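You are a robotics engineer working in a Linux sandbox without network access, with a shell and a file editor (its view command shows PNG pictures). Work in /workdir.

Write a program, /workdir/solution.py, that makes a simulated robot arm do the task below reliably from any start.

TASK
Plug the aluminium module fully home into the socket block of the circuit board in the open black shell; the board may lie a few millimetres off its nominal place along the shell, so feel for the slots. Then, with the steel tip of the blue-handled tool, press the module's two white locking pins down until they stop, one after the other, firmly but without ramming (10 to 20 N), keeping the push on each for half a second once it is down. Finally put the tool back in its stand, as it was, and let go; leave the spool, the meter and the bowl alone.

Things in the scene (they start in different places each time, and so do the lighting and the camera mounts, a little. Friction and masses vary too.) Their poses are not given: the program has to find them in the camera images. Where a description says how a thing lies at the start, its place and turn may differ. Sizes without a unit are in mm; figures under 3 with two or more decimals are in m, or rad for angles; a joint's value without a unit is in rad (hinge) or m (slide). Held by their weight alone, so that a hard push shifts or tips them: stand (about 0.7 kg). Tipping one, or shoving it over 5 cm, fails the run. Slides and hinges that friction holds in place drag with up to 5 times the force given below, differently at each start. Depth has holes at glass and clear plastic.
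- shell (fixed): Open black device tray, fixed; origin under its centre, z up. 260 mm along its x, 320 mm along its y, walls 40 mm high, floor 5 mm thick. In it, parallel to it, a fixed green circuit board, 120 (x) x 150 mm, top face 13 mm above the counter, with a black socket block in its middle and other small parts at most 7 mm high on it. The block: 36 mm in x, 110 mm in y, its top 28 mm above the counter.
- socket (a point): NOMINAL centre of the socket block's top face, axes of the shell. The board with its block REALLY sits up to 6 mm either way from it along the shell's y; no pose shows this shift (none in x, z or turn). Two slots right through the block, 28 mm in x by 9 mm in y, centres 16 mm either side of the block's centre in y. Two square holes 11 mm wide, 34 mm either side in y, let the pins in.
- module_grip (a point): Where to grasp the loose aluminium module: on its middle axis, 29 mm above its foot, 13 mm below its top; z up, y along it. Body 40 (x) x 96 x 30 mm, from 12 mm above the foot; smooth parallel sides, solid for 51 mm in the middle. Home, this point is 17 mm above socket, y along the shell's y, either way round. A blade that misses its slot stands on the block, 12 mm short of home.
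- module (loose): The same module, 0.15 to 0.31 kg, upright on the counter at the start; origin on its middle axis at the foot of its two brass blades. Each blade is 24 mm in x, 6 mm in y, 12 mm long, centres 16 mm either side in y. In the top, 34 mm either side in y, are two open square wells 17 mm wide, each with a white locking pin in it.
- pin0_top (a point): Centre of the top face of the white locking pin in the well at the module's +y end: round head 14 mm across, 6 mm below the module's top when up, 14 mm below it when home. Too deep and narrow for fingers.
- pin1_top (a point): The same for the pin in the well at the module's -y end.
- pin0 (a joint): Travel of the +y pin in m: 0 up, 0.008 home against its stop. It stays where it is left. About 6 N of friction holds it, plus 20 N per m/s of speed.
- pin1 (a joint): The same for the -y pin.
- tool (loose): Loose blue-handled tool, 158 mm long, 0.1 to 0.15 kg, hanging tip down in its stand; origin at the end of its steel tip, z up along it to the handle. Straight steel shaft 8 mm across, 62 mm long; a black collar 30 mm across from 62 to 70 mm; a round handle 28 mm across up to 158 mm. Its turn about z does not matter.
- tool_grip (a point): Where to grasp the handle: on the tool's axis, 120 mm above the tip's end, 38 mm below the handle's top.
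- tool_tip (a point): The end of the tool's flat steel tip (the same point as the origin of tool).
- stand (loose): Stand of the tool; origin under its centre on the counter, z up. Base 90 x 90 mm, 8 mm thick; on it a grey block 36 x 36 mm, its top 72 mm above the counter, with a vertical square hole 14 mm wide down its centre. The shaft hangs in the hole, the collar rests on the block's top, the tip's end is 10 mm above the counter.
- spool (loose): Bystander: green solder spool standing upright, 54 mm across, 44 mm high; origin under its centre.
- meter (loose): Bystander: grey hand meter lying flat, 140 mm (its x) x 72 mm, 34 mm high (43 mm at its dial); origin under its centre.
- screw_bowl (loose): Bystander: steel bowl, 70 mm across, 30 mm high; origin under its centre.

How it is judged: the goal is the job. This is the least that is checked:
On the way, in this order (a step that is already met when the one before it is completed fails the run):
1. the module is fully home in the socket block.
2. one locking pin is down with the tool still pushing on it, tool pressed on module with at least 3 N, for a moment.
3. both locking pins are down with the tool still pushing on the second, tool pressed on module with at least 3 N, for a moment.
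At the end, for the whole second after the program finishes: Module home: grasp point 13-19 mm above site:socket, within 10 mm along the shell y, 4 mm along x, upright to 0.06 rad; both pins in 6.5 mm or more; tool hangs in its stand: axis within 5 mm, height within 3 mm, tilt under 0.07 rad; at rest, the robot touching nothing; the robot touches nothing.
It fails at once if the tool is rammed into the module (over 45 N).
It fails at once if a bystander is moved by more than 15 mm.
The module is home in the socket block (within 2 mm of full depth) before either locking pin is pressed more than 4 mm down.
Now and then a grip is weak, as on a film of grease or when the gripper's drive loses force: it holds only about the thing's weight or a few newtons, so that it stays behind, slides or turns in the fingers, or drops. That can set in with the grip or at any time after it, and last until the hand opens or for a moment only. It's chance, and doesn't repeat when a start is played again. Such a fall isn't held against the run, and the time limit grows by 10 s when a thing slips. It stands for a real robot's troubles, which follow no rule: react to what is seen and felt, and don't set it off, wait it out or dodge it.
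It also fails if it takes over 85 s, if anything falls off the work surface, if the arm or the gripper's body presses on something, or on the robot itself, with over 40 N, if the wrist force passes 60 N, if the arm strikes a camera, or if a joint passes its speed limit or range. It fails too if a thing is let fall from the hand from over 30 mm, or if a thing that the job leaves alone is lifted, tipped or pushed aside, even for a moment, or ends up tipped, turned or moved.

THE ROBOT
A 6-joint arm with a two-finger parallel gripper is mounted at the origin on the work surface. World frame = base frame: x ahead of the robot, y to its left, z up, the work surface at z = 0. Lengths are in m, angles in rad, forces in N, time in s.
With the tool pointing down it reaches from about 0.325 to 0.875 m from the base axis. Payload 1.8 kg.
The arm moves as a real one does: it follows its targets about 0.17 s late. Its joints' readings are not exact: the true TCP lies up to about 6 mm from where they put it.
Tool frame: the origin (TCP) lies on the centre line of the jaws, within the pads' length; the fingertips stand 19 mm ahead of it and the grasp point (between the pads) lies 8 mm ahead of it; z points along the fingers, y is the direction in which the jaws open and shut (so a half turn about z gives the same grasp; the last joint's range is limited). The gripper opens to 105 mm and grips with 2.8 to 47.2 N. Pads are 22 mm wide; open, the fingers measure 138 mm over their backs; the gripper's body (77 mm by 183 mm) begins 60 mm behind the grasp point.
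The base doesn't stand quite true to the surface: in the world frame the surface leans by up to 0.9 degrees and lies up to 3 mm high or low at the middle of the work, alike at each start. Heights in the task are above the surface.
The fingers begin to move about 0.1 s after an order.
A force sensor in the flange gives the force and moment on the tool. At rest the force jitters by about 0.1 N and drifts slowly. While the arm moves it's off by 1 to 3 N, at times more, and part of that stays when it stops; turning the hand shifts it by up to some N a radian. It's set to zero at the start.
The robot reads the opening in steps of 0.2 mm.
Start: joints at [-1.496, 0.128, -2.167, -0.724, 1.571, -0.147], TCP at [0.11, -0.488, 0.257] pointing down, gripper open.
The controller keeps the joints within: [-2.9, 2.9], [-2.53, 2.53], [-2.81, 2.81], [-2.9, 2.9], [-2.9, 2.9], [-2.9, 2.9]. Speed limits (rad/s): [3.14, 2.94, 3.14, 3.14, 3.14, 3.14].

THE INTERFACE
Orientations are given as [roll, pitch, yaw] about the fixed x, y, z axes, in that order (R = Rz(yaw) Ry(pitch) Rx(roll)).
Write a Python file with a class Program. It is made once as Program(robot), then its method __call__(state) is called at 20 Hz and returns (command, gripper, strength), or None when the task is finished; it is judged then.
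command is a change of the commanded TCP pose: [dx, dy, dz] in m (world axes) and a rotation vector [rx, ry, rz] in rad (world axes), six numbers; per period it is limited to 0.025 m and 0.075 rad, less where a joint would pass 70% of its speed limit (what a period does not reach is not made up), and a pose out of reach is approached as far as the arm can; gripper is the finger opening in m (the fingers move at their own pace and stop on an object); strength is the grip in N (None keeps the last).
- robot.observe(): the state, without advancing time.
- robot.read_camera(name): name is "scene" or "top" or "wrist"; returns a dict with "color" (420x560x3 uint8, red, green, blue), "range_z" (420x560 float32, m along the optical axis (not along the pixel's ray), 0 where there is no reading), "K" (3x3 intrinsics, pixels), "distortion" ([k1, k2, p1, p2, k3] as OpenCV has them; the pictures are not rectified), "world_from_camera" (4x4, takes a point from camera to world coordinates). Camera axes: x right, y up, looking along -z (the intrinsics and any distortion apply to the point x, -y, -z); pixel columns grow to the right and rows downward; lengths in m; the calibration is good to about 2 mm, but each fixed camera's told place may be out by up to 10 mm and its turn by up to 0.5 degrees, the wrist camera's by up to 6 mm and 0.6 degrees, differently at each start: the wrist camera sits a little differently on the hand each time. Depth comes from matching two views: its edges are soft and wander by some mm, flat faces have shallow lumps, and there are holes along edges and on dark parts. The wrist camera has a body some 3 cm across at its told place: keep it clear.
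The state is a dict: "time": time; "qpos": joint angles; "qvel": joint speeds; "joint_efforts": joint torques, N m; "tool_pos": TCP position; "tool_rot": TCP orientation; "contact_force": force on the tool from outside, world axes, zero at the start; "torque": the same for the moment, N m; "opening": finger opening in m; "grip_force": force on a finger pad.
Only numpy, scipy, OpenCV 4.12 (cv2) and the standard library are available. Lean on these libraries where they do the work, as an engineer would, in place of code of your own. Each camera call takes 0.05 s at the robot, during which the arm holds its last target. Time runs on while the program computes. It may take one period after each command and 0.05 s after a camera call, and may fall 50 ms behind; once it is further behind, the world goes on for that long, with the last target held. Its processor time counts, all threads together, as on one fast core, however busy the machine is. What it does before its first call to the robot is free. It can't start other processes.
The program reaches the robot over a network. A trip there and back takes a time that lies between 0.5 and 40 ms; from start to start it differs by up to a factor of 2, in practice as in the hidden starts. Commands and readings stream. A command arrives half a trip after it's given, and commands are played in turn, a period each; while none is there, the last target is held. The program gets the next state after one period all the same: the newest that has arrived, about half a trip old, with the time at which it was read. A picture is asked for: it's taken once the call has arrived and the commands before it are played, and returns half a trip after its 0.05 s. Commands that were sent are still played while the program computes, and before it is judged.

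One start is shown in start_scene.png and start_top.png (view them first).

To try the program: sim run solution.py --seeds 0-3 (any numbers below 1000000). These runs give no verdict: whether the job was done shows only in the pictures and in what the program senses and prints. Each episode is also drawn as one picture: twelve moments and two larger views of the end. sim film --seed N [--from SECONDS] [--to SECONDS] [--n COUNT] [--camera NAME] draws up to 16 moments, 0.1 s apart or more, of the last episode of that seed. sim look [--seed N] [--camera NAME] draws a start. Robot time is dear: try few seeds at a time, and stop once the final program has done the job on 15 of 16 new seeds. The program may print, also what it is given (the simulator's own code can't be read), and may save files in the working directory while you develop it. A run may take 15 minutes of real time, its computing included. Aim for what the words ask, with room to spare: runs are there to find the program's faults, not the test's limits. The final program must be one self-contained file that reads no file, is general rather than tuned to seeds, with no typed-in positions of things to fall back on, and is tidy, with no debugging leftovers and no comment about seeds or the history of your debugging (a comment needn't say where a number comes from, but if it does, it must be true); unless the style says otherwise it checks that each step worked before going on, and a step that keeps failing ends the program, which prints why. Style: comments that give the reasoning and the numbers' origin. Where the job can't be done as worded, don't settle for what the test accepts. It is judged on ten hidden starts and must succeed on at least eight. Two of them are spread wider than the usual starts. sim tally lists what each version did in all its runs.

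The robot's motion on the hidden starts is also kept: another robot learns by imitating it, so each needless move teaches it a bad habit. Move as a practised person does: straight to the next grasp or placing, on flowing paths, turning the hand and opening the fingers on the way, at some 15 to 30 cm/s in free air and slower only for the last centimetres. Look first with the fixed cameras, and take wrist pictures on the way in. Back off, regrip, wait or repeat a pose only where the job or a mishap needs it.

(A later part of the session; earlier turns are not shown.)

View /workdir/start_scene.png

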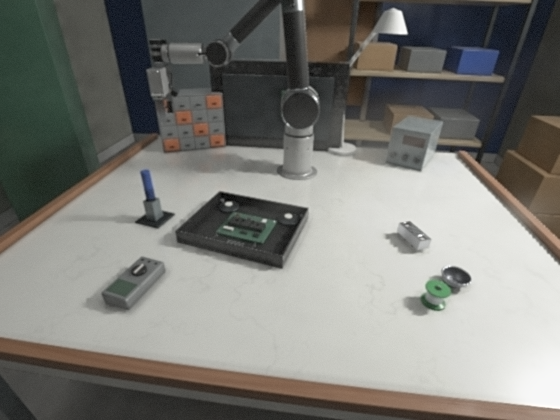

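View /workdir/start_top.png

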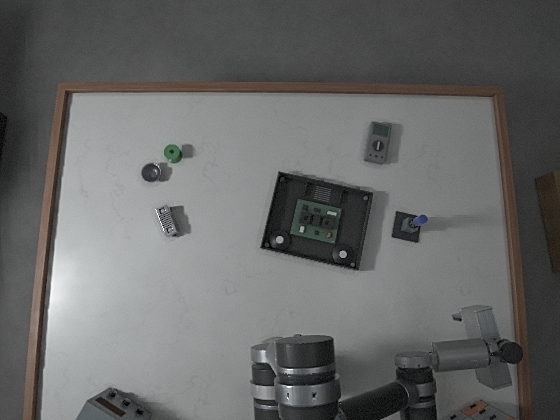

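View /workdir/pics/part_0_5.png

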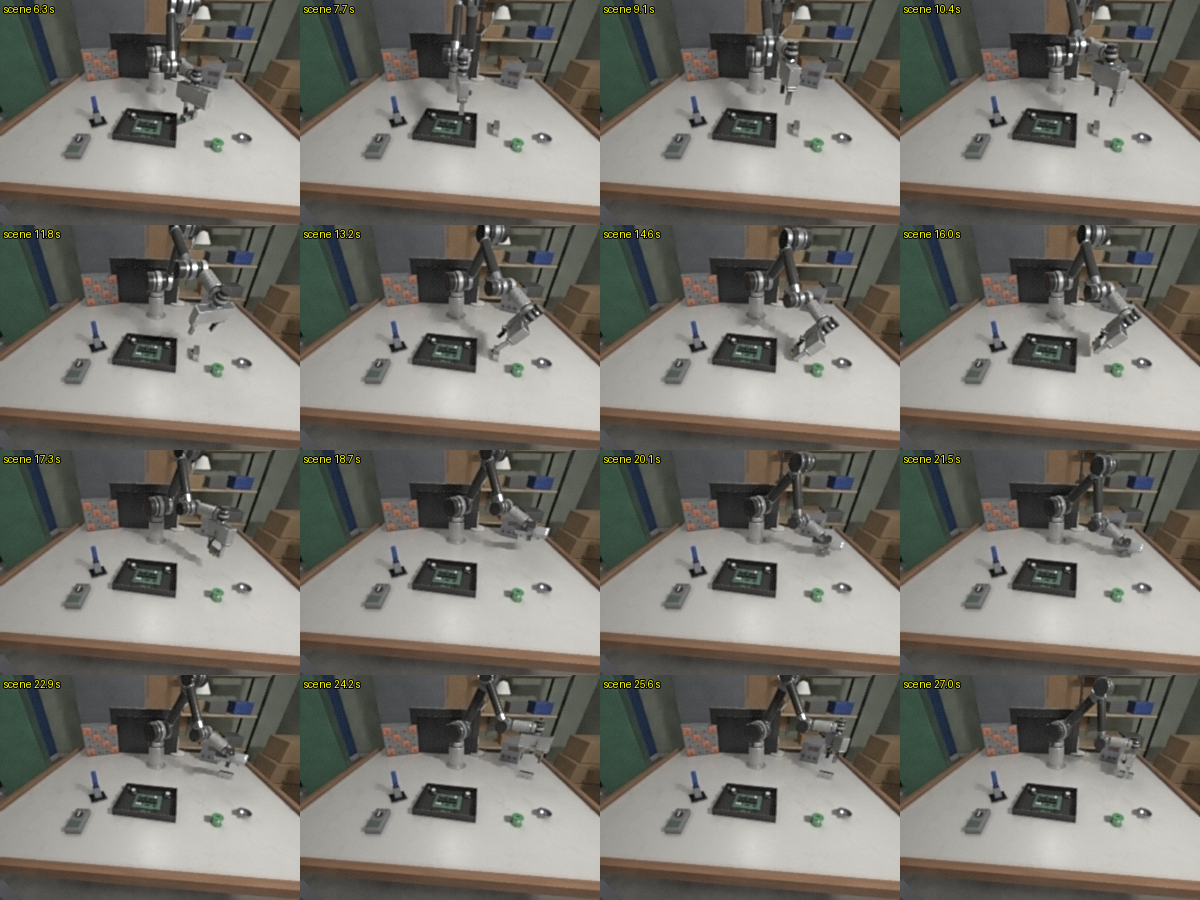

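```bash
cd /workdir; python3 - <<'E'
import sys;sys.path.insert(0,'dev');from ed import Ed
e=Ed()
e.between('    def glide_short_of','    def draw_out','''    def glide_short_of(self, pose, short, pace=FREE, delay=0.0):
        """Glide to a little before `pose`, so that what follows turns the base the same way.

        Measured: the base joint overshoots by up to 1.5 mm, and to turn back it sticks for
        2 mm and then jumps. Either is more than a slot's play.
        """
        x, y = pose[:2, 3]
        back = np.sign(x * self.goal[1] - y * self.goal[0]) * short / np.hypot(x, y)
        return self.glide_to(frame(-y * back, x * back) @ pose, pace, delay)

''')
e.rep('MIN_RADIUS = 0.36','CRAWL = (0.004, 0.45)           # spreads a glide\'s last 2 mm over the second that a dive takes\nMIN_RADIUS = 0.36')
e.rep('''cancel, and steer for the slots. Returns''','''cancel. Returns''')
e.rep('''        self.arm.glide_to(self.home(), NEAR)
        return''','''        return''')
e.between('        # The blades pass 20 mm','        yield from arm.run(leave=0.15)','''        # The blades pass 20 mm above the tallest bystander (44 mm), or above the tool if need be.
        high = self.passes_tool(np.linspace(arm.goal[:2], self.board[:2, 3], 30)).any()
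        foot = (TOOL_TOP if high else 44 * MM) + 20 * MM
        rise = arm.lift_to(self.home()[2, 3] + foot - (BLOCK_TOP - BLADE), NEAR)
        arm.glide_short_of(self.home(), 12 * MM, delay=rise.duration - 0.55)
''')
e.rep('''        arm.zero_force()
        arm.dive(self.home()''','''        arm.glide_short_of(self.home(), 2 * MM, NEAR)
        arm.glide_to(self.home(), CRAWL)
        arm.zero_force()
        arm.dive(self.home()''')
e.between('        # Come down during the end','        arm.lift_to(above[2, 3]','''        # Come down during the end of the glide, but only once past the tool.
        times = np.arange(0, glide.duration, PERIOD)
        path = np.array([arm.goal - glide.remaining(arm.clock + t) for t in times])
        start = [0, glide.duration + 0.25 - stroke_time(abs(above[2, 3] - arm.goal[2]), FREE),
                 *times[self.passes_tool(path[:, :2])]]
''')
e.rep('''    # ---- the module
''','''    def passes_tool(self, path):
        """Where on a path the hand, which reaches 10 cm from its axis, is too near the tall tool."""
        return np.linalg.norm(path - self.handle[:2, 3], axis=1) < 0.15

    # ---- the module
''')
e.rep('(arm.goal[:2] - end) < 5 * MM','(arm.goal[:2] - end) < 10 * MM')
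e.rep('round(5 / PERIOD)','round(7 / PERIOD)')
e.rep('(spots[:, 0] > 0.2)','(spots[:, 0] > 0.28)')
e.rep('''            self.held_width = None
            self.halt()
            raise Mishap("it slipped''','''            self.halt()
            self.held_width = None
            raise Mishap("it slipped''')
e.rep('''            except Mishap as mishap:
                self.arm.halt()
''','''            except Mishap as mishap:
                self.arm.halt()
                self.mishap_at = self.arm.hand
''')
e.between('    def search(','    def pick_aslant','''    def search(self, find, height, rough_place, name):
        """Look for a dropped thing: where it was lost, where the top camera sees it, in the shell."""
        arm = self.arm

        def places():
            yield self.mishap_at, height
            rough = rough_place(Survey(arm.look("top")))
            if rough is not None:
                yield rough, ABOVE_TOOL
            yield self.board, ABOVE_TOOL

        yield from arm.release(MAX_OPENING)
        for place, z in places():
            rise = arm.lift_to(z)
            arm.glide_to(self.facing(place), delay=max(rise.duration - 0.4, 0))
            yield from arm.settle(within=5 * MM)
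            found = find(arm.look())
            if found is not None:
                return found
        raise Failure(f"the {name} is lost")

''')
e.rep('''        yield from arm.run(leave=0.4)
''','''        yield from arm.run(leave=0.4)
        self.mishap_at = place
''')
e.rep('''self.search(find, TOOL_TOP + TIPS_AHEAD + 22 * MM,
                                                Survey''','self.search(find, ABOVE_TOOL, Survey')
e.s=e.s.replace('self.handle[2, 3] + TIPS_AHEAD + 22 * MM','ABOVE_TOOL')
e.rep('MAX_OPENING = 105','ABOVE_TOOL = TOOL_TOP + TIPS_AHEAD + 20 * MM    # the fingertips pass 2 cm over the handle\nMAX_OPENING = 105')
e.s=e.s.replace('self.mishap_at','self.lost_at')
e.save()
E
sed -i 's/c\[1\]=s.w+.004/c[1]=s.w+.012/; s/if s.n==5:/if s.n==3:/' dev/inj.py
echo "drop press_pin 0.3" > dev/fault.txt; sim run dev/inj.py --seeds 11-12 ; echo "drop return_tool 0.2" > dev/fault.txt; sim run dev/inj.py --seeds 13-14
```

```text
seed 11: ran (34.78 s, 0.08 s of it while the program computed)
  peaks (forces smoothed over 0.04 s; joint_speed as a share of its limit): {'wrist_N': 29.3, 'joint_speed': 0.51}
  printed:
      6.7 s  The blades stand on the block; feeling for the slots.
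     15.1 s  seated [-2.2491  3.3738 -0.8514] [-0.0041 -0.0049]
     22.1 s  Mishap in the work with the tool: it slipped out of the fingers.
     23.2 s  The tool is fallen.
     27.6 s  Mishap in the work with the tool: something is in the fingers' way.
     28.1 s  Mishap in the work with the tool: the hand ran into something.
     30.1 s  The tool is fallen.
     33.4 s  Mishap in the work with the tool: something is in the fingers' way.
    Stopped: the work with the tool failed 4 times.
    WEAK 6 [(21.85, 8, 27.1), (21.9, 0, 32.2), (21.95, 0, 36.4), (22.0, 0, 37.6)] (22.1, 0, 25.3)
    /workdir/data/r020_27864.pkl cpu [0.24 0.1  0.06 0.05 0.03 0.03]
seed 12: ran (17.17 s, 0.14 s of it while the program computed)
  peaks (forces smoothed over 0.04 s; joint_speed as a share of its limit): {'wrist_N': 14.83, 'joint_speed': 0.31}
  printed:
      8.5 s  seated [ 0.2296 -0.2459  0.1113] [-0.003  0.011]
     14.8 s  Mishap in the work with the tool: it slipped out of the fingers.
     15.8 s  The tool is fallen.
    Stopped: the dropped thing lies where the hand cannot take it.
    WEAK 6 [(14.47, 0, 28.1), (14.53, 0, 34.0), (14.57, 0, 37.2), (14.62, 0, 36.8)] (14.72, 0, 22.5)
    /workdir/data/r019_27865.pkl cpu [0.24 0.09 0.05 0.03 0.03 0.02]
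seed 11 drawn, picture: /workdir/pics/film_42_11.png
seed 12 drawn, picture: /workdir/pics/film_42_12.png
2 run
seed 13: ran (45.63 s, 0.12 s of it while the program computed)
  peaks (forces smoothed over 0.04 s; joint_speed as a share of its limit): {'wrist_N': 17.44, 'joint_speed': 0.54}
  printed:
      9.6 s  seated [ 0.3991 -1.6979  0.789 ] [-0.0084  0.0074]
     15.3 s  Mishap in the work with the tool: the tool slides in the fingers.
     16.0 s  The tool is in its stand.
     23.4 s  Pin down: drag 9.0 N, held with 14.1 N, peak 14.3 N. 0.2
     27.5 s  Pin down: drag 12.5 N, held with 15.8 N, peak 15.8 N. 0.3
     29.4 s  Mishap in the work with the tool: it slipped out of the fingers.
     30.4 s  The tool is fallen.
     40.8 s  stand False
     41.9 s  Mishap in the work with the tool: the tool sticks in the stand.
     43.2 s  stand False
     44.3 s  Mishap in the work with the tool: the tool sticks in the stand.
    Stopped: the work with the tool failed 4 times.
    WEAK 19 [(12.94, 34, 26.9), (12.99, 12, 27.5), (13.04, 10, 27.5), (13.09, 10, 27.5)] (29.36, 0, 22.5)
    /workdir/data/r022_30372.pkl cpu [0.19 0.06 0.04 0.03 0.03 0.03]
seed 14: ran (50.25 s, 0.14 s of it while the program computed)
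  peaks (forces smoothed over 0.04 s; joint_speed as a share of its limit): {'wrist_N': 17.99, 'joint_speed': 0.67}
  printed:
      8.8 s  seated [-1.4409 -0.2945  0.1022] [-0.0022  0.0054]
     18.7 s  Pin down: drag 10.9 N, held with 14.6 N, peak 14.6 N. 0.4
     22.7 s  Pin down: drag 11.9 N, held with 15.8 N, peak 15.9 N. 0.5
     24.8 s  Mishap in the work with the tool: it slipped out of the fingers.
     25.8 s  The tool is fallen.
     31.2 s  Mishap in the work with the tool: the fingers closed to 44 mm.
     33.4 s  The tool is fallen.
     42.5 s  stand False
     48.7 s  handle [-0.7498  3.2475 -0.1158]
     48.8 s  handle [-0.5881  2.9318 -0.1043]
     48.8 s  The module is home, both pins are down and the tool is back in its stand.
    WEAK 6 [(24.54, 0, 27.5), (24.59, 0, 33.2), (24.64, 0, 37.0), (24.69, 0, 37.6)] (24.79, 0, 24.1)
    /workdir/data/r021_30373.pkl cpu [0.22 0.06 0.05 0.05 0.03 0.03]
seed 13 drawn, picture: /workdir/pics/film_44_13.png
seed 14 drawn, picture: /workdir/pics/film_44_14.png
2 run
```

```bash
cd /workdir; python3 dev/e.py 019 02{0..2}; python3 dev/p.py 020 4.9 15.2 4; python3 dev/z3.py 020 2>&1 | head -8;  python3 dev/m.py 020 019
```

View /workdir/pics/m0.png

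```text
019 r 0.52 yaw 1.43 [-0.2  0.5] [0.1 0.1] [0.2 0. ] [0.3 0.3] in hand [0.1 0.2 2.6 4.1]
020 r 0.53 yaw 1.38 [-0.5 -0. ] [-0.3 -0.5] [-0.2 -0.8] [-2.1  3.5] in hand [ 0.   0.3  2.9 -5.3]
021 r 0.63 yaw 1.73 [-0.9  1.9] [-0.9  1.6] [-0.9  1.3] [-1.1  0.7] in hand [-0.8  0.3  3.1  7.5]
022 r 0.65 yaw 1.47 [0.8 0.6] [0.6 0.1] [ 0.6 -0.7] [ 0.5 -0.5] in hand [-0.   0.1  4.2 -4.3]
4.92 plug_module/run [ 487.2 -167.4  103.9] [ 448.7 -228.7  103.7] [ 1.9  3.2 -3.1] 39.8 45.0
5.12 plug_module/run [ 510.1 -131.4  103.9] [ 478.8 -181.8  106.5] [ 1.1  4.7 -0.9] 39.8 45.0
5.42 enter/feel_down [ 516.7 -120.2  102.1] [ 510.3 -130.8  105.8] [ 0.1  0.1 -0.1] 39.8 45.0
5.62 enter/feel_down [ 519.  -109.8   94.2] [ 515.5 -122.6  103.1] [-0.2 -0.9  0. ] 39.8 45.0
5.82 enter/feel_down [ 519.4 -108.    82.1] [ 517.3 -112.1   94.6] [-0.2 -0.9  0. ] 39.8 45.0
6.02 enter/feel_down [ 519.5 -107.4   74.6] [ 519.2 -108.3   83.5] [-0.3 -0.9 -0.5] 39.8 45.0
6.22 enter/feel_down [ 519.6 -107.2   71.4] [ 519.5 -107.8   74.7] [-0.4 -0.8 -0. ] 39.8 45.0
6.42 enter/feel_down [ 519.6 -107.2   68.4] [ 520.1 -107.6   71.8] [0.3 0.4 0. ] 39.8 45.0
6.62 enter/feel_down [ 519.6 -107.2   65.4] [ 520.2 -107.6   68.9] [-0.1  0.5  0.1] 39.8 45.0
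6.82 feel_for_slots/lean [ 519.9 -105.8   67.2] [ 521.6 -108.    68.2] [-2.7  1.6 16.6] 39.8 45.0
7.02 feel_for_slots/lean [ 520.1 -104.4   67.2] [ 521.7 -107.6   68.2] [-0.6 -2.4 15. ] 39.8 45.0
7.22 feel_for_slots/lean [ 520.4 -103.    67.2] [ 522.  -106.4   68.3] [-0.7 -2.6 16.9] 39.8 45.0
7.42 feel_for_slots/lean [ 520.7 -101.7   67.2] [ 522.3 -105.1   68.3] [-0.4 -3.1 17.6] 39.8 45.0
7.62 feel_for_slots/lean [ 520.4 -103.    67.2] [ 522.5 -103.8   68.3] [-0.3 -2.8 17.7] 39.8 45.0
7.82 feel_for_slots/lean [ 520.1 -104.4   67.2] [ 522.5 -103.7   68.3] [-0.4 -2.7 17.6] 39.8 45.0
8.02 feel_for_slots/lean [ 519.9 -105.8   67.2] [ 522.5 -103.7   68.3] [-0.3 -2.8 17.9] 39.8 45.0
8.22 feel_for_slots/lean [ 519.6 -107.2   67.2] [ 522.5 -103.7   68.3] [ 0.3 -1.6 17.8] 39.8 45.0
8.42 feel_for_slots/lean [ 519.3 -108.5   67.2] [ 522.6 -103.6   68.3] [ 0.5 -1.1 17.8] 39.8 45.0
8.62 feel_for_slots/lean [ 519.  -109.9   67.2] [ 522.6 -103.6   68.3] [ 0.4 -0.7 17.7] 39.8 45.0
8.82 feel_for_slots/lean [ 518.8 -111.3   67.2] [ 522.4 -104.2   68.3] [ 0.7  3.1 17.9] 39.8 45.0
9.02 feel_for_slots/lean [ 518.5 -112.6   67.2] [ 522.1 -105.6   68.3] [ 0.7  2.7 17.7] 39.8 45.0
9.22 feel_for_slots/lean [ 518.2 -114.    67.2] [ 521.9 -107.    68.2] [ 1.   2.7 17. ] 39.8 45.0
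9.42 feel_for_slots/lean [ 518.  -115.4   67.2] [ 521.5 -108.4   68.1] [ 1.1  2.2 12.7] 39.8 45.0
9.62 feel_for_slots/lean [ 517.7 -116.8   67.2] [ 521.1 -109.9   68.1] [ 0.4  1.9 10.8] 39.8 45.0
9.82 feel_for_slots/lean [ 516.9 -117.3   67.2] [ 520.8 -111.2   68.1] [ 0.6  2.3 11.3] 39.8 45.0
10.02 feel_for_slots/lean [ 515.5 -117.    67.2] [ 520.7 -111.7   68.1] [ 1.1  6.  11.5] 39.8 45.0
10.22 feel_for_slots/lean [ 514.1 -116.8   67.2] [ 520.8 -111.8   68.1] [ 0.3  4.2 10.1] 39.8 45.0
10.42 feel_for_slots/lean [ 512.7 -116.5   67.2] [ 520.3 -112.9   68.3] [1.1 1.1 8.2] 39.8 45.0
10.62 feel_for_slots/lean [ 511.4 -116.2   67.2] [ 519.3 -112.9   68.3] [ 1.8 -0.1 10.8] 39.8 45.0
10.82 feel_for_slots/lean [ 510.  -116.    67.2] [ 518.3 -112.8   68.3] [ 2.4 -0.2 13.3] 39.8 45.0
11.02 feel_for_slots/lean [ 508.6 -115.7   67.2] [ 517.4 -112.7   68.3] [ 2.8 -0.4 15.7] 39.8 45.0
11.22 feel_for_slots/lean [ 507.2 -115.4   67.2] [ 516.4 -112.5   68.2] [ 3.3 -0.4 19. ] 39.8 45.0
11.42 feel_for_slots/lean [ 507.5 -114.    67.2] [ 515.4 -112.4   68.2] [ 3.5 -0.8 18.9] 39.8 45.0
11.62 feel_for_slots/lean [ 507.8 -112.7   67.2] [ 514.8 -112.2   68.3] [ 3.6 -1.  18.1] 39.8 45.0
11.82 feel_for_slots/lean [ 508.1 -111.3   67.2] [ 514.7 -112.1   68.3] [ 3.6 -1.2 18. ] 39.8 45.0
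12.02 feel_for_slots/lean [ 508.3 -109.9   67.2] [ 514.6 -112.1   68.2] [ 2.3 -0.9 20.9] 39.8 45.0
12.22 feel_for_slots/lean [ 508.6 -108.5   67.2] [ 514.6 -112.1   68.2] [ 1.6 -0.8 22. ] 39.8 45.0
12.42 feel_for_slots/lean [ 508.9 -107.2   67.2] [ 514.6 -112.    68.2] [ 0.9 -3.2 22.1] 39.8 45.0
12.62 feel_for_slots/lean [ 509.1 -105.8   67.2] [ 514.8 -110.9   68.1] [ 0.5 -3.8 18.6] 39.8 45.0
12.82 feel_for_slots/lean [ 509.2 -105.5   66.5] [ 514.7 -109.1   67.8] [10.5 -4.2  0. ] 39.8 45.0
13.02 feel_for_slots/lean [ 509.2 -105.5   65.7] [ 514.9 -108.4   67.8] [10.  -3.5 -0. ] 39.8 45.0
13.22 feel_for_slots/lean [ 509.2 -105.5   64.9] [ 514.8 -108.4   67.8] [ 9.8 -3.8 -0.4] 39.8 45.0
13.42 feel_for_slots/lean [ 509.2 -105.5   64. ] [ 514.9 -108.4   67.9] [ 7.5 -2.1 -1.5] 39.8 45.0
13.62 feel_for_slots/lean [ 509.2 -105.5   63.2] [ 515.1 -108.4   67.4] [ 6.3 -1.1  0.4] 39.8 45.0
13.82 feel_for_slots/lean [ 509.2 -105.5   62.4] [ 515.1 -108.4   66.6] [ 7.2 -1.7  0.4] 39.8 45.0
14.02 set_down/feel_down [ 515.1 -108.4   60.5] [ 515.2 -108.4   65.9] [ 8.4 -1.5  0.8] 39.8 45.0
14.22 set_down/feel_down [ 515.1 -108.4   57.5] [ 515.5 -108.5   63.3] [ 2.8 -0.5  0.5] 39.8 45.0
14.42 set_down/lean [ 515.1 -108.4   56.1] [ 515.8 -108.6   58.5] [ 4.4 -1.   0.7] 39.8 45.0
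14.62 plug_module/release [ 515.1 -108.4   55.6] [ 515.9 -108.6   56.3] [-2.  -0.5 17.7] 39.8 45.0
14.82 plug_module/wait [ 515.1 -108.4   56.5] [ 515.3 -108.4   55.1] [ 0.5 -0.   3.3] 53.1 0.0
15.02 plug_module/wait [ 515.1 -108.4   76.4] [ 515.  -108.1   54.4] [0.2 0.1 2.8] 71.6 0.0
020 [ 0.52 -0.11  0.02  1.38  0.    0.  ]
   5.3 sight_socket [ 0.01 -0.01 -0.   -0.03] (array([ 0.09,  0.28,  2.87, -0.71, -0.18, -3.92]), array([-38.45,   9.5 ,  93.97]))
   15.1 plug_module [-2.64  0.97 -0.13 -8.61] (array([ -0.55,  -1.72,   4.81,  -1.38,  -8.3 , -14.28]), array([ 0.39,  2.4 , 44.34]))
   23.2 search [-1.4  -0.59 -0.49 -6.35] (array([-122.36,  -53.56, -144.93,   -2.18,   -0.88,   -9.83]), array([ 0.25,  2.43, 44.72]))
   30.1 search [-3.25  1.58 -0.1  -9.57] (array([  72.77,  -54.17, -146.1 , 2118.22,   20.23,  -16.1 ]), array([ 0.35,  1.31, 45.13]))
```

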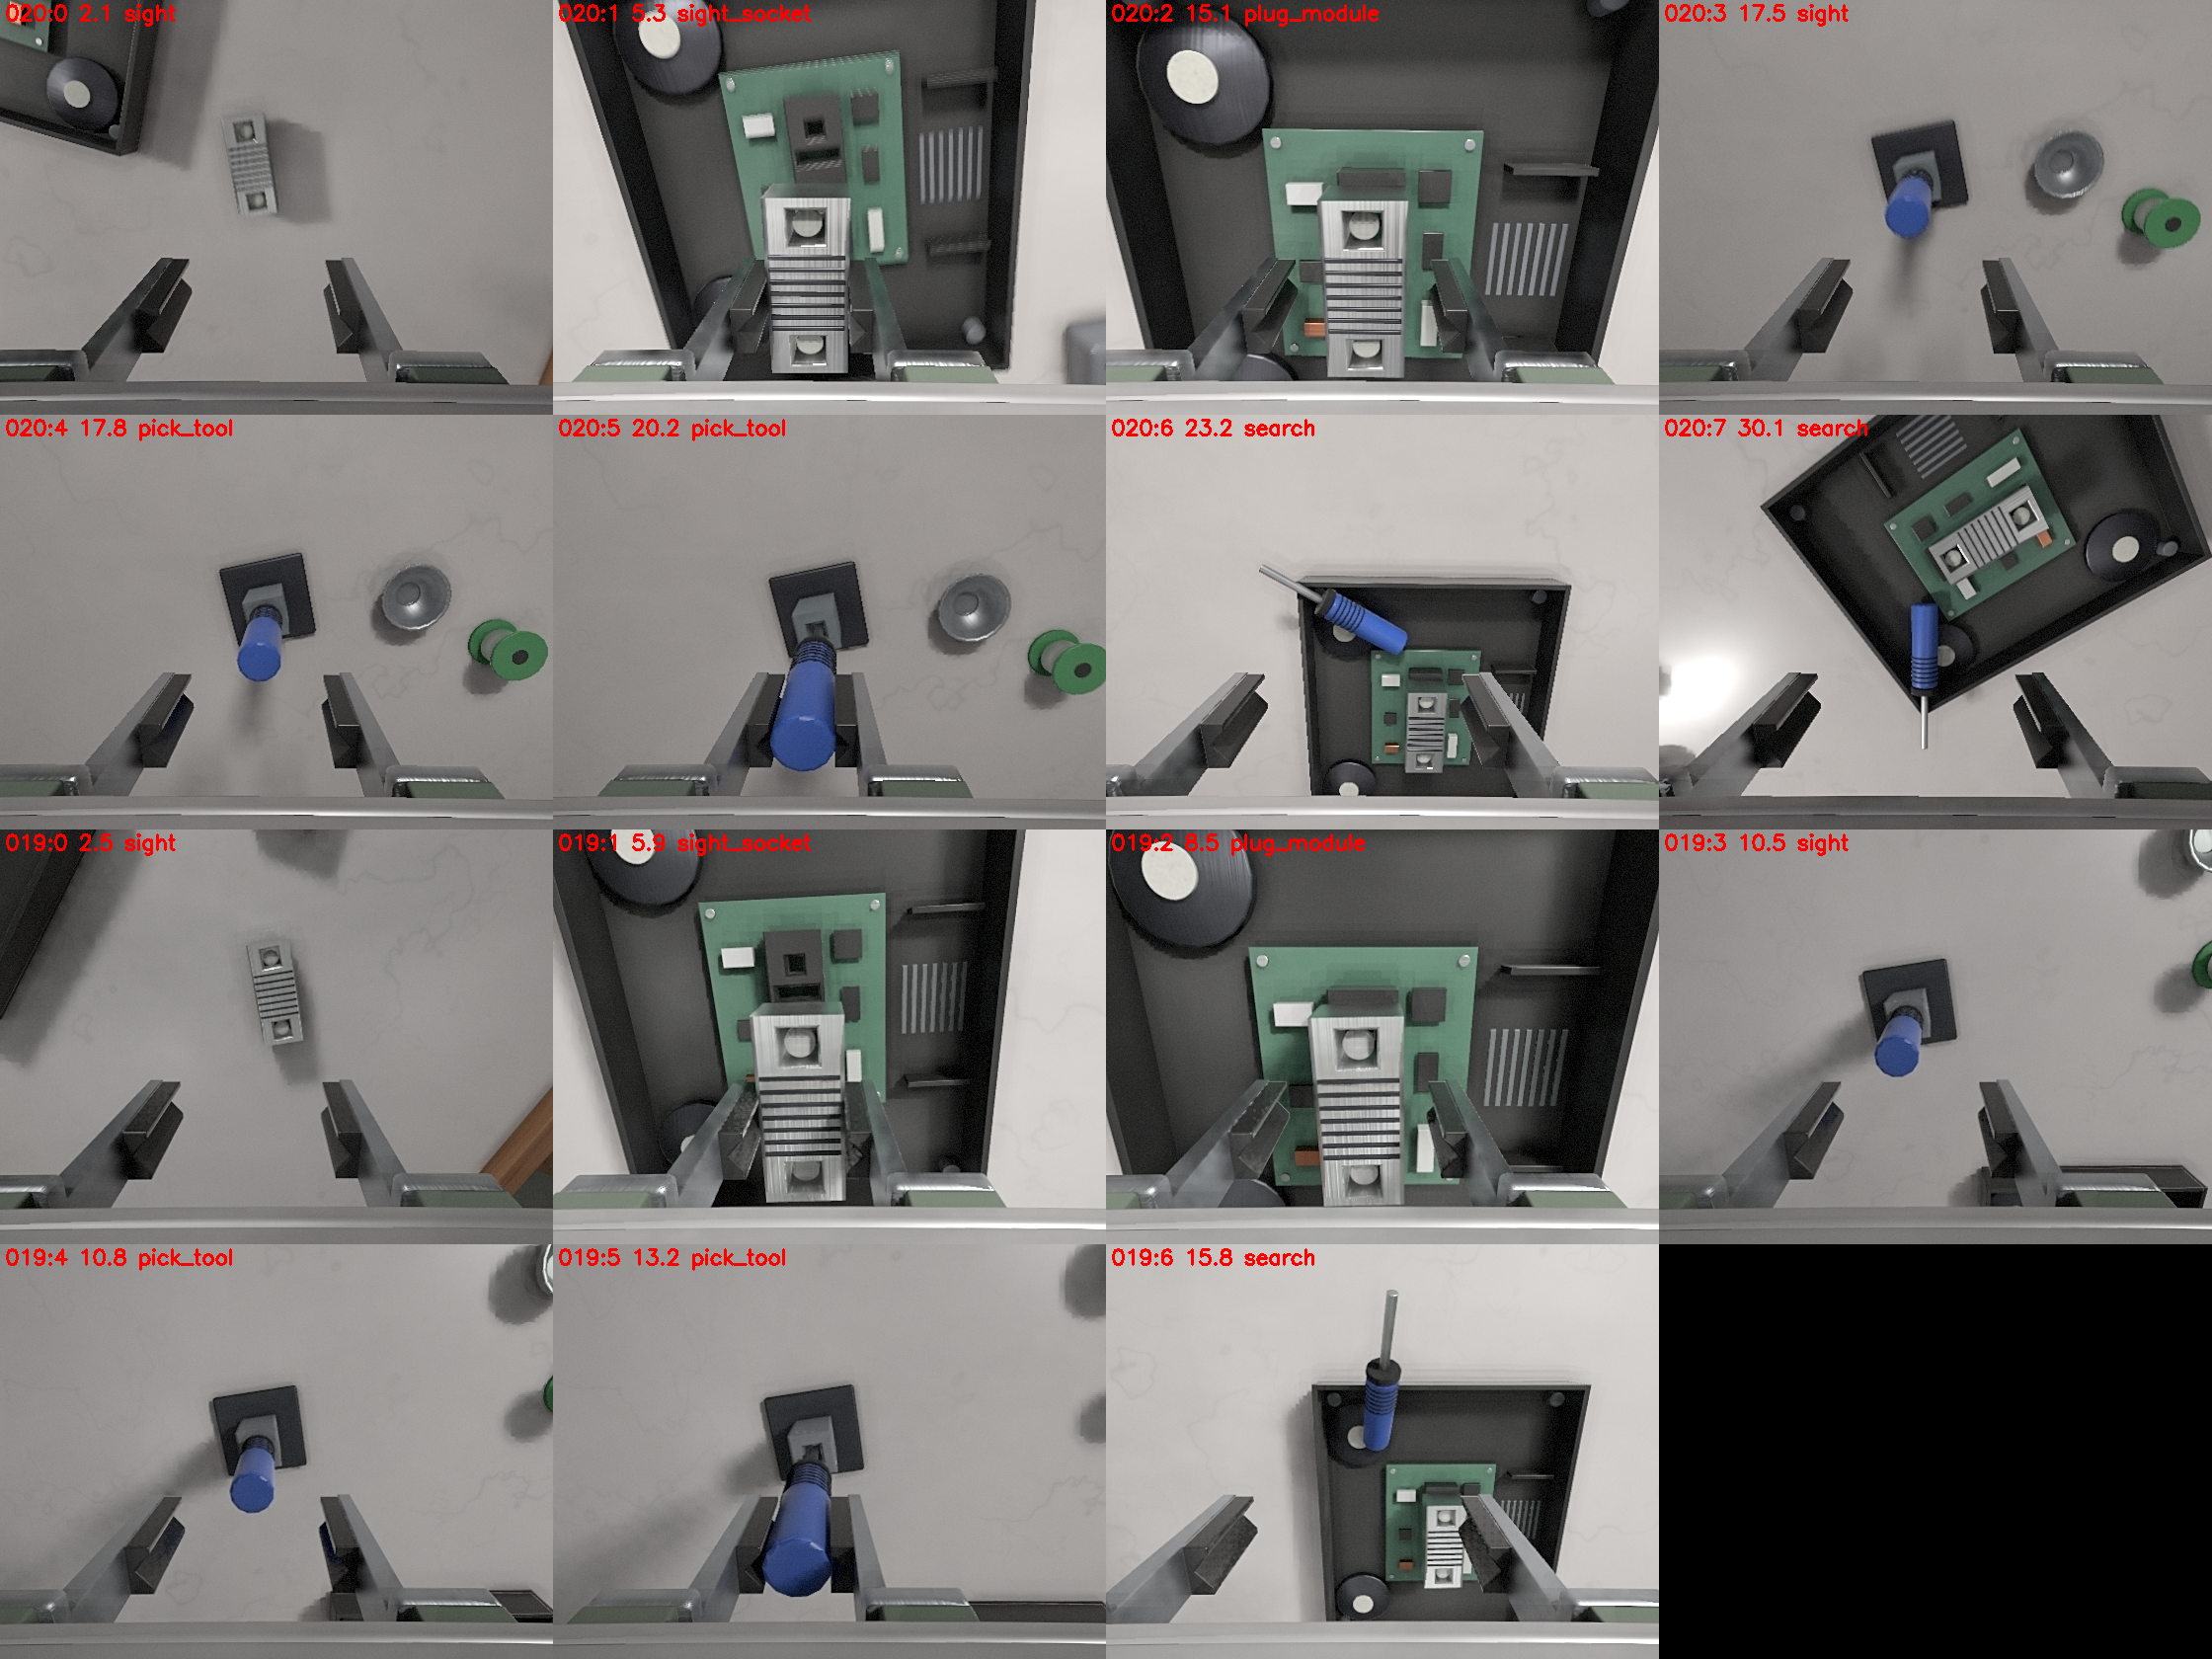

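```bash
cd /workdir; python3 dev/p.py 022 34 42.2 4; python3 dev/p.py 021 42.5 46 3; python3 dev/p.py 021 30.4 31.3 2;  sim film --seed 13 --from 29 --to 45 --n 12 --camera scene; cat > dev/m2.py <<'E'
from m import *
ims=[]
for a in sys.argv[1:]:
    k,i=a.split(':');t,v,_=load(k)[1][int(i)];im=v.color[...,::-1].copy();cv2.putText(im,f'{a} {t}',(5,20),0,.7,(0,0,255),2);ims.append(im)
while len(ims)%3:ims.append(ims[0]*0)
cv2.imwrite('pics/m0.png',np.vstack([np.hstack(ims[i:i+3]) for i in range(0,len(ims),3)]))
E
python3 dev/m2.py 022:-3 022:-2 022:-1 021:-5 021:-4 021:-3
```

View /workdir/pics/m0.png

View /workdir/pics/film_44_13.png

```text
34.04 pick_aslant/feel_down [ 674.8 -250.9   73.5] [ 673.6 -250.5   86.1] [0.1 0.3 0.4] 44.0 0.0
34.24 pick_aslant/feel_down [ 674.8 -250.9   57.1] [ 676.4 -252.3   77.3] [ 0.3 -0.1  1.2] 44.0 0.0
34.44 pick_aslant/feel_down [ 674.8 -250.9   43. ] [ 674.8 -251.3   59.3] [-0.4  0.3  0.7] 44.0 0.0
34.64 pick_aslant/feel_down [ 674.8 -250.9   35.7] [ 674.3 -251.    44.1] [ 0.   0.  -0.1] 44.0 0.0
34.84 pick_aslant/feel_down [ 674.8 -250.9   32.4] [ 674.3 -251.    35.8] [ 0.1 -0.1  0.1] 44.0 0.0
35.04 pick_aslant/feel_down [ 674.8 -250.9   29.4] [ 674.5 -251.1   32.4] [0.4 0.2 0.3] 44.0 0.0
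35.24 pick_aslant/feel_down [ 674.8 -250.9   26.4] [ 674.5 -251.1   29.2] [-0.2  0.2  0.4] 44.0 0.0
35.44 pick_aslant/feel_down [ 674.8 -250.9   23.4] [ 674.4 -251.    26. ] [0.2 0.1 0.7] 44.0 0.0
35.64 pick_aslant/grasp [ 674.8 -250.9   21.9] [ 674.5 -251.    23.1] [0.5 0.3 1.4] 44.0 0.3
35.84 pick_aslant/grasp [ 674.8 -250.9   21.9] [ 674.5 -251.    21.2] [ 0.6 -0.   0.7] 36.2 0.0
36.04 pick_aslant/run [ 674.4 -251.    21.6] [ 674.4 -251.    21.1] [ 0.4 -0.1  1.5] 26.7 45.0
36.24 pick_aslant/run [ 674.4 -251.    32.9] [ 674.4 -251.    21. ] [-0.1 -0.1  1.2] 26.7 45.0
36.44 pick_aslant/run [ 674.4 -251.    61.1] [ 672.9 -250.2   23.6] [ 0.  -2.1 -2.7] 26.7 45.0
36.64 pick_aslant/run [ 674.4 -251.    93.1] [ 671.1 -249.3   51. ] [-0.7 -0.  -1.6] 26.7 45.0
36.84 pick_aslant/run [ 674.4 -251.   125.1] [ 673.5 -251.1   87.5] [ 0.2  1.  -1.6] 26.7 45.0
37.04 pick_aslant/run [ 674.4 -251.   157.1] [ 673.2 -251.2  119.1] [-0.2  0.9 -1.1] 26.7 45.0
37.24 pick_aslant/run [ 674.4 -251.   189.1] [ 673.1 -251.5  151.1] [ 0.4  1.  -1.2] 26.7 45.0
37.44 pick_aslant/run [ 674.4 -251.   221.1] [ 673.  -251.8  183.1] [ 0.3 -0.5 -1.3] 26.7 45.0
37.64 pick_aslant/run [ 674.4 -251.   252.7] [ 673.  -252.1  215.2] [-0.1  0.5 -1.2] 26.7 45.0
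37.84 return_tool/run [ 674.4 -251.   274.4] [ 673.  -252.4  247. ] [ 0.2 -0.1 -1.3] 26.7 45.0
38.04 return_tool/run [ 672.4 -251.8  279.1] [ 673.3 -252.8  272.7] [-0.4  0.2 -0.2] 26.7 45.0
38.24 return_tool/run [ 665.6 -254.3  279.1] [ 673.  -253.3  275.9] [ 1.   0.4 -2.1] 26.7 45.0
38.44 return_tool/run [ 656.8 -257.6  279.1] [ 667.6 -257.8  279.6] [ 0.2  0.7 -0.3] 26.7 45.0
38.64 return_tool/run [ 648.  -260.9  279.1] [ 657.4 -264.5  283.4] [-1.   2.5 -0.6] 26.7 45.0
38.84 return_tool/run [ 639.2 -264.2  279.1] [ 648.1 -267.6  282.5] [-0.5  2.9 -0.7] 26.7 45.0
39.04 return_tool/run [ 630.4 -267.5  279.1] [ 639.1 -270.7  281.8] [-0.4  4.4 -1.1] 26.7 45.0
39.24 return_tool/run [ 621.6 -270.8  279.1] [ 630.1 -273.8  281.3] [-1.3  5.6 -0.6] 26.7 45.0
39.44 return_tool/run [ 612.8 -274.1  279.1] [ 621.  -276.9  286.1] [-0.3  6.  -2.3] 26.7 45.0
39.64 return_tool/run [ 604.7 -277.1  279.1] [ 612.7 -280.2  288.8] [ 0.8  8.  -2.6] 26.7 45.0
39.84 return_tool/run [ 600.8 -278.6  279.1] [ 601.6 -281.6  283. ] [ 0.6  7.9 -3.8] 26.7 45.0
40.04 return_tool/run [ 600.5 -278.7  278.9] [ 597.7 -283.   283.7] [ 1.4  8.  -3.9] 26.7 45.0
40.24 return_tool/run [ 600.5 -278.7  269.6] [ 598.1 -282.3  282.7] [ 1.2  8.4 -3.4] 26.7 45.0
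40.44 return_tool/run [ 600.5 -278.7  243.9] [ 600.7 -280.1  273.9] [ 1.2  8.6 -3. ] 26.7 45.0
40.64 return_tool/run [ 600.5 -278.7  219.8] [ 601.7 -279.4  250.2] [ 1.   8.2 -3.5] 26.7 45.0
40.92 enter/feel_down [ 600.5 -278.7  210.4] [ 600.8 -278.9  217.2] [ 1.1  0.2 -0.6] 26.7 45.0
41.12 enter/feel_down [ 600.5 -278.7  201. ] [ 600.9 -279.   212.7] [0.2 0.3 0.1] 26.7 45.0
41.33 enter/feel_down [ 600.5 -278.7  197.2] [ 600.5 -278.8  203.1] [-0.3 -0.2 -0.3] 26.7 45.0
41.52 enter/feel_down [ 600.5 -278.7  194.2] [ 600.4 -278.7  197.4] [ 0.3  0.  -0.3] 26.7 45.0
41.73 enter/feel_down [ 600.5 -278.7  191.2] [ 600.5 -278.7  195. ] [-0.1  0.3  0.2] 26.7 45.0
41.92 recover_tool/run [ 600.5 -278.8  189. ] [ 600.7 -278.9  192.4] [-0.5  0.9  5.2] 26.7 45.0
42.12 recover_tool/run [ 602.7 -279.8  192.8] [ 601.5 -279.4  191.8] [-1.8  2.3 11.7] 26.7 45.1
42.61 enter/feel_down [563.5 351.  207.4] [563.7 351.1 214.1] [-0.6  0.5 -0.6] 26.7 45.0
42.76 enter/feel_down [563.5 351.  200.1] [563.9 351.1 210.6] [-0.1 -0.4 -0.3] 26.7 45.0
42.91 enter/feel_down [563.5 351.  195.7] [564.  351.2 205.8] [-0.2  0.1 -0.4] 26.7 45.0
43.06 enter/feel_down [563.5 351.  193.4] [563.5 351.1 198.2] [-0.2 -0.1 -0.9] 26.7 45.0
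43.21 enter/feel_down [563.5 351.  191.2] [563.5 351.1 194.6] [ 0.  -0.4  0.3] 26.7 45.0
43.36 enter/feel_down [563.5 351.  188.9] [563.6 351.2 192.8] [-0.1  0.1  0.2] 26.7 45.0
43.51 enter/feel_down [563.5 351.  186.7] [563.6 351.1 190.5] [0.1 0.1 0.1] 26.7 45.0
43.66 set_down/feel_down [563.5 351.  184.2] [563.6 351.2 188.2] [-0.3 -0.2  2.4] 26.7 45.0
43.81 set_down/feel_down [563.5 351.  179.7] [563.6 351.1 185.9] [ 0.4 -0.1  0.2] 26.7 45.0
43.96 set_down/feel_down [563.5 351.  171.2] [563.7 351.1 182.7] [ 0.3  0.1 -0.2] 26.7 45.0
44.11 set_down/feel_down [563.5 351.  159.7] [563.7 351.2 176.6] [ 0.1 -0.1  0.7] 26.7 45.0
44.26 set_down/feel_down [563.5 351.  148.1] [563.6 351.2 166.6] [ 0.1 -0.5  0.9] 26.7 45.0
44.41 set_down/feel_down [563.5 351.  139.3] [563.5 351.1 154.7] [ 0.8 -0.4 -0.3] 26.7 45.0
44.56 set_down/feel_down [563.5 351.  134.5] [563.4 351.1 144. ] [ 0.8 -0.  -0.4] 26.7 45.0
44.71 set_down/feel_down [563.5 351.  132. ] [563.4 351.1 137.1] [ 0.9 -0.2  0.2] 26.7 45.0
44.86 set_down/feel_down [563.5 351.  129.8] [563.5 351.1 133.6] [0.1 0.3 0.3] 26.7 45.0
45.01 set_down/lean [563.5 351.  129. ] [563.6 351.1 131.5] [0.1 0.5 0.5] 26.7 45.0
45.16 set_down/lean [563.5 351.  128.3] [563.5 351.1 129.7] [0.2 0.4 0.5] 26.7 45.0
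45.31 set_down/lean [563.5 351.  127.6] [563.6 351.1 128.9] [0.1 0.3 0.4] 26.7 45.0
45.46 set_down/lean [563.5 351.  126.9] [563.6 351.1 128.2] [0.5 0.2 0.3] 26.7 45.0
45.61 set_down/lean [563.5 351.  126.2] [563.5 351.1 127.4] [0.4 0.2 0.3] 26.7 45.0
45.76 set_down/lean [563.5 351.  125.5] [563.6 351.2 126.8] [-0.2 -0.3  3.5] 26.7 45.0
45.91 return_tool/release [563.5 351.  125.5] [564.  351.3 126.7] [-0.9 -0.   7.2] 26.7 45.0
30.43 pick_aslant/feel_down [430.2 232.6  31.2] [430.1 232.2  34.8] [-0.2 -0.7  2.2] 44.0 0.8
30.53 pick_aslant/feel_down [430.2 232.6  29.7] [430.1 232.2  33. ] [-0.1 -0.5  1.7] 44.0 0.6
30.63 pick_aslant/feel_down [430.2 232.6  28.2] [430.2 232.3  31.5] [ 0.2 -0.9  2. ] 44.0 0.5
30.73 pick_aslant/feel_down [430.2 232.6  26.7] [430.2 232.3  30. ] [ 0.6 -1.1  1.3] 44.0 0.6
30.83 pick_aslant/feel_down [430.2 232.6  25.2] [430.1 232.2  28.4] [-0.1 -0.8  1.6] 44.0 0.6
30.93 pick_aslant/feel_down [430.2 232.6  23.7] [430.  232.4  26.7] [ 0.4 -0.9  2.2] 44.0 0.7
31.03 pick_aslant/feel_down [430.2 232.6  22.2] [430.  232.4  25.1] [ 0.3 -1.3  2.1] 44.0 0.8
31.13 pick_aslant/settle [430.2 232.6  21.4] [430.  232.4  23.6] [-0.  -0.8  2.6] 44.0 0.9
31.23 search/release [430.2 232.6  21.4] [430.  232.4  22.2] [-0.3 -2.3  5.6] 44.0 2.2
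picture: /workdir/pics/part_1_13.png
```

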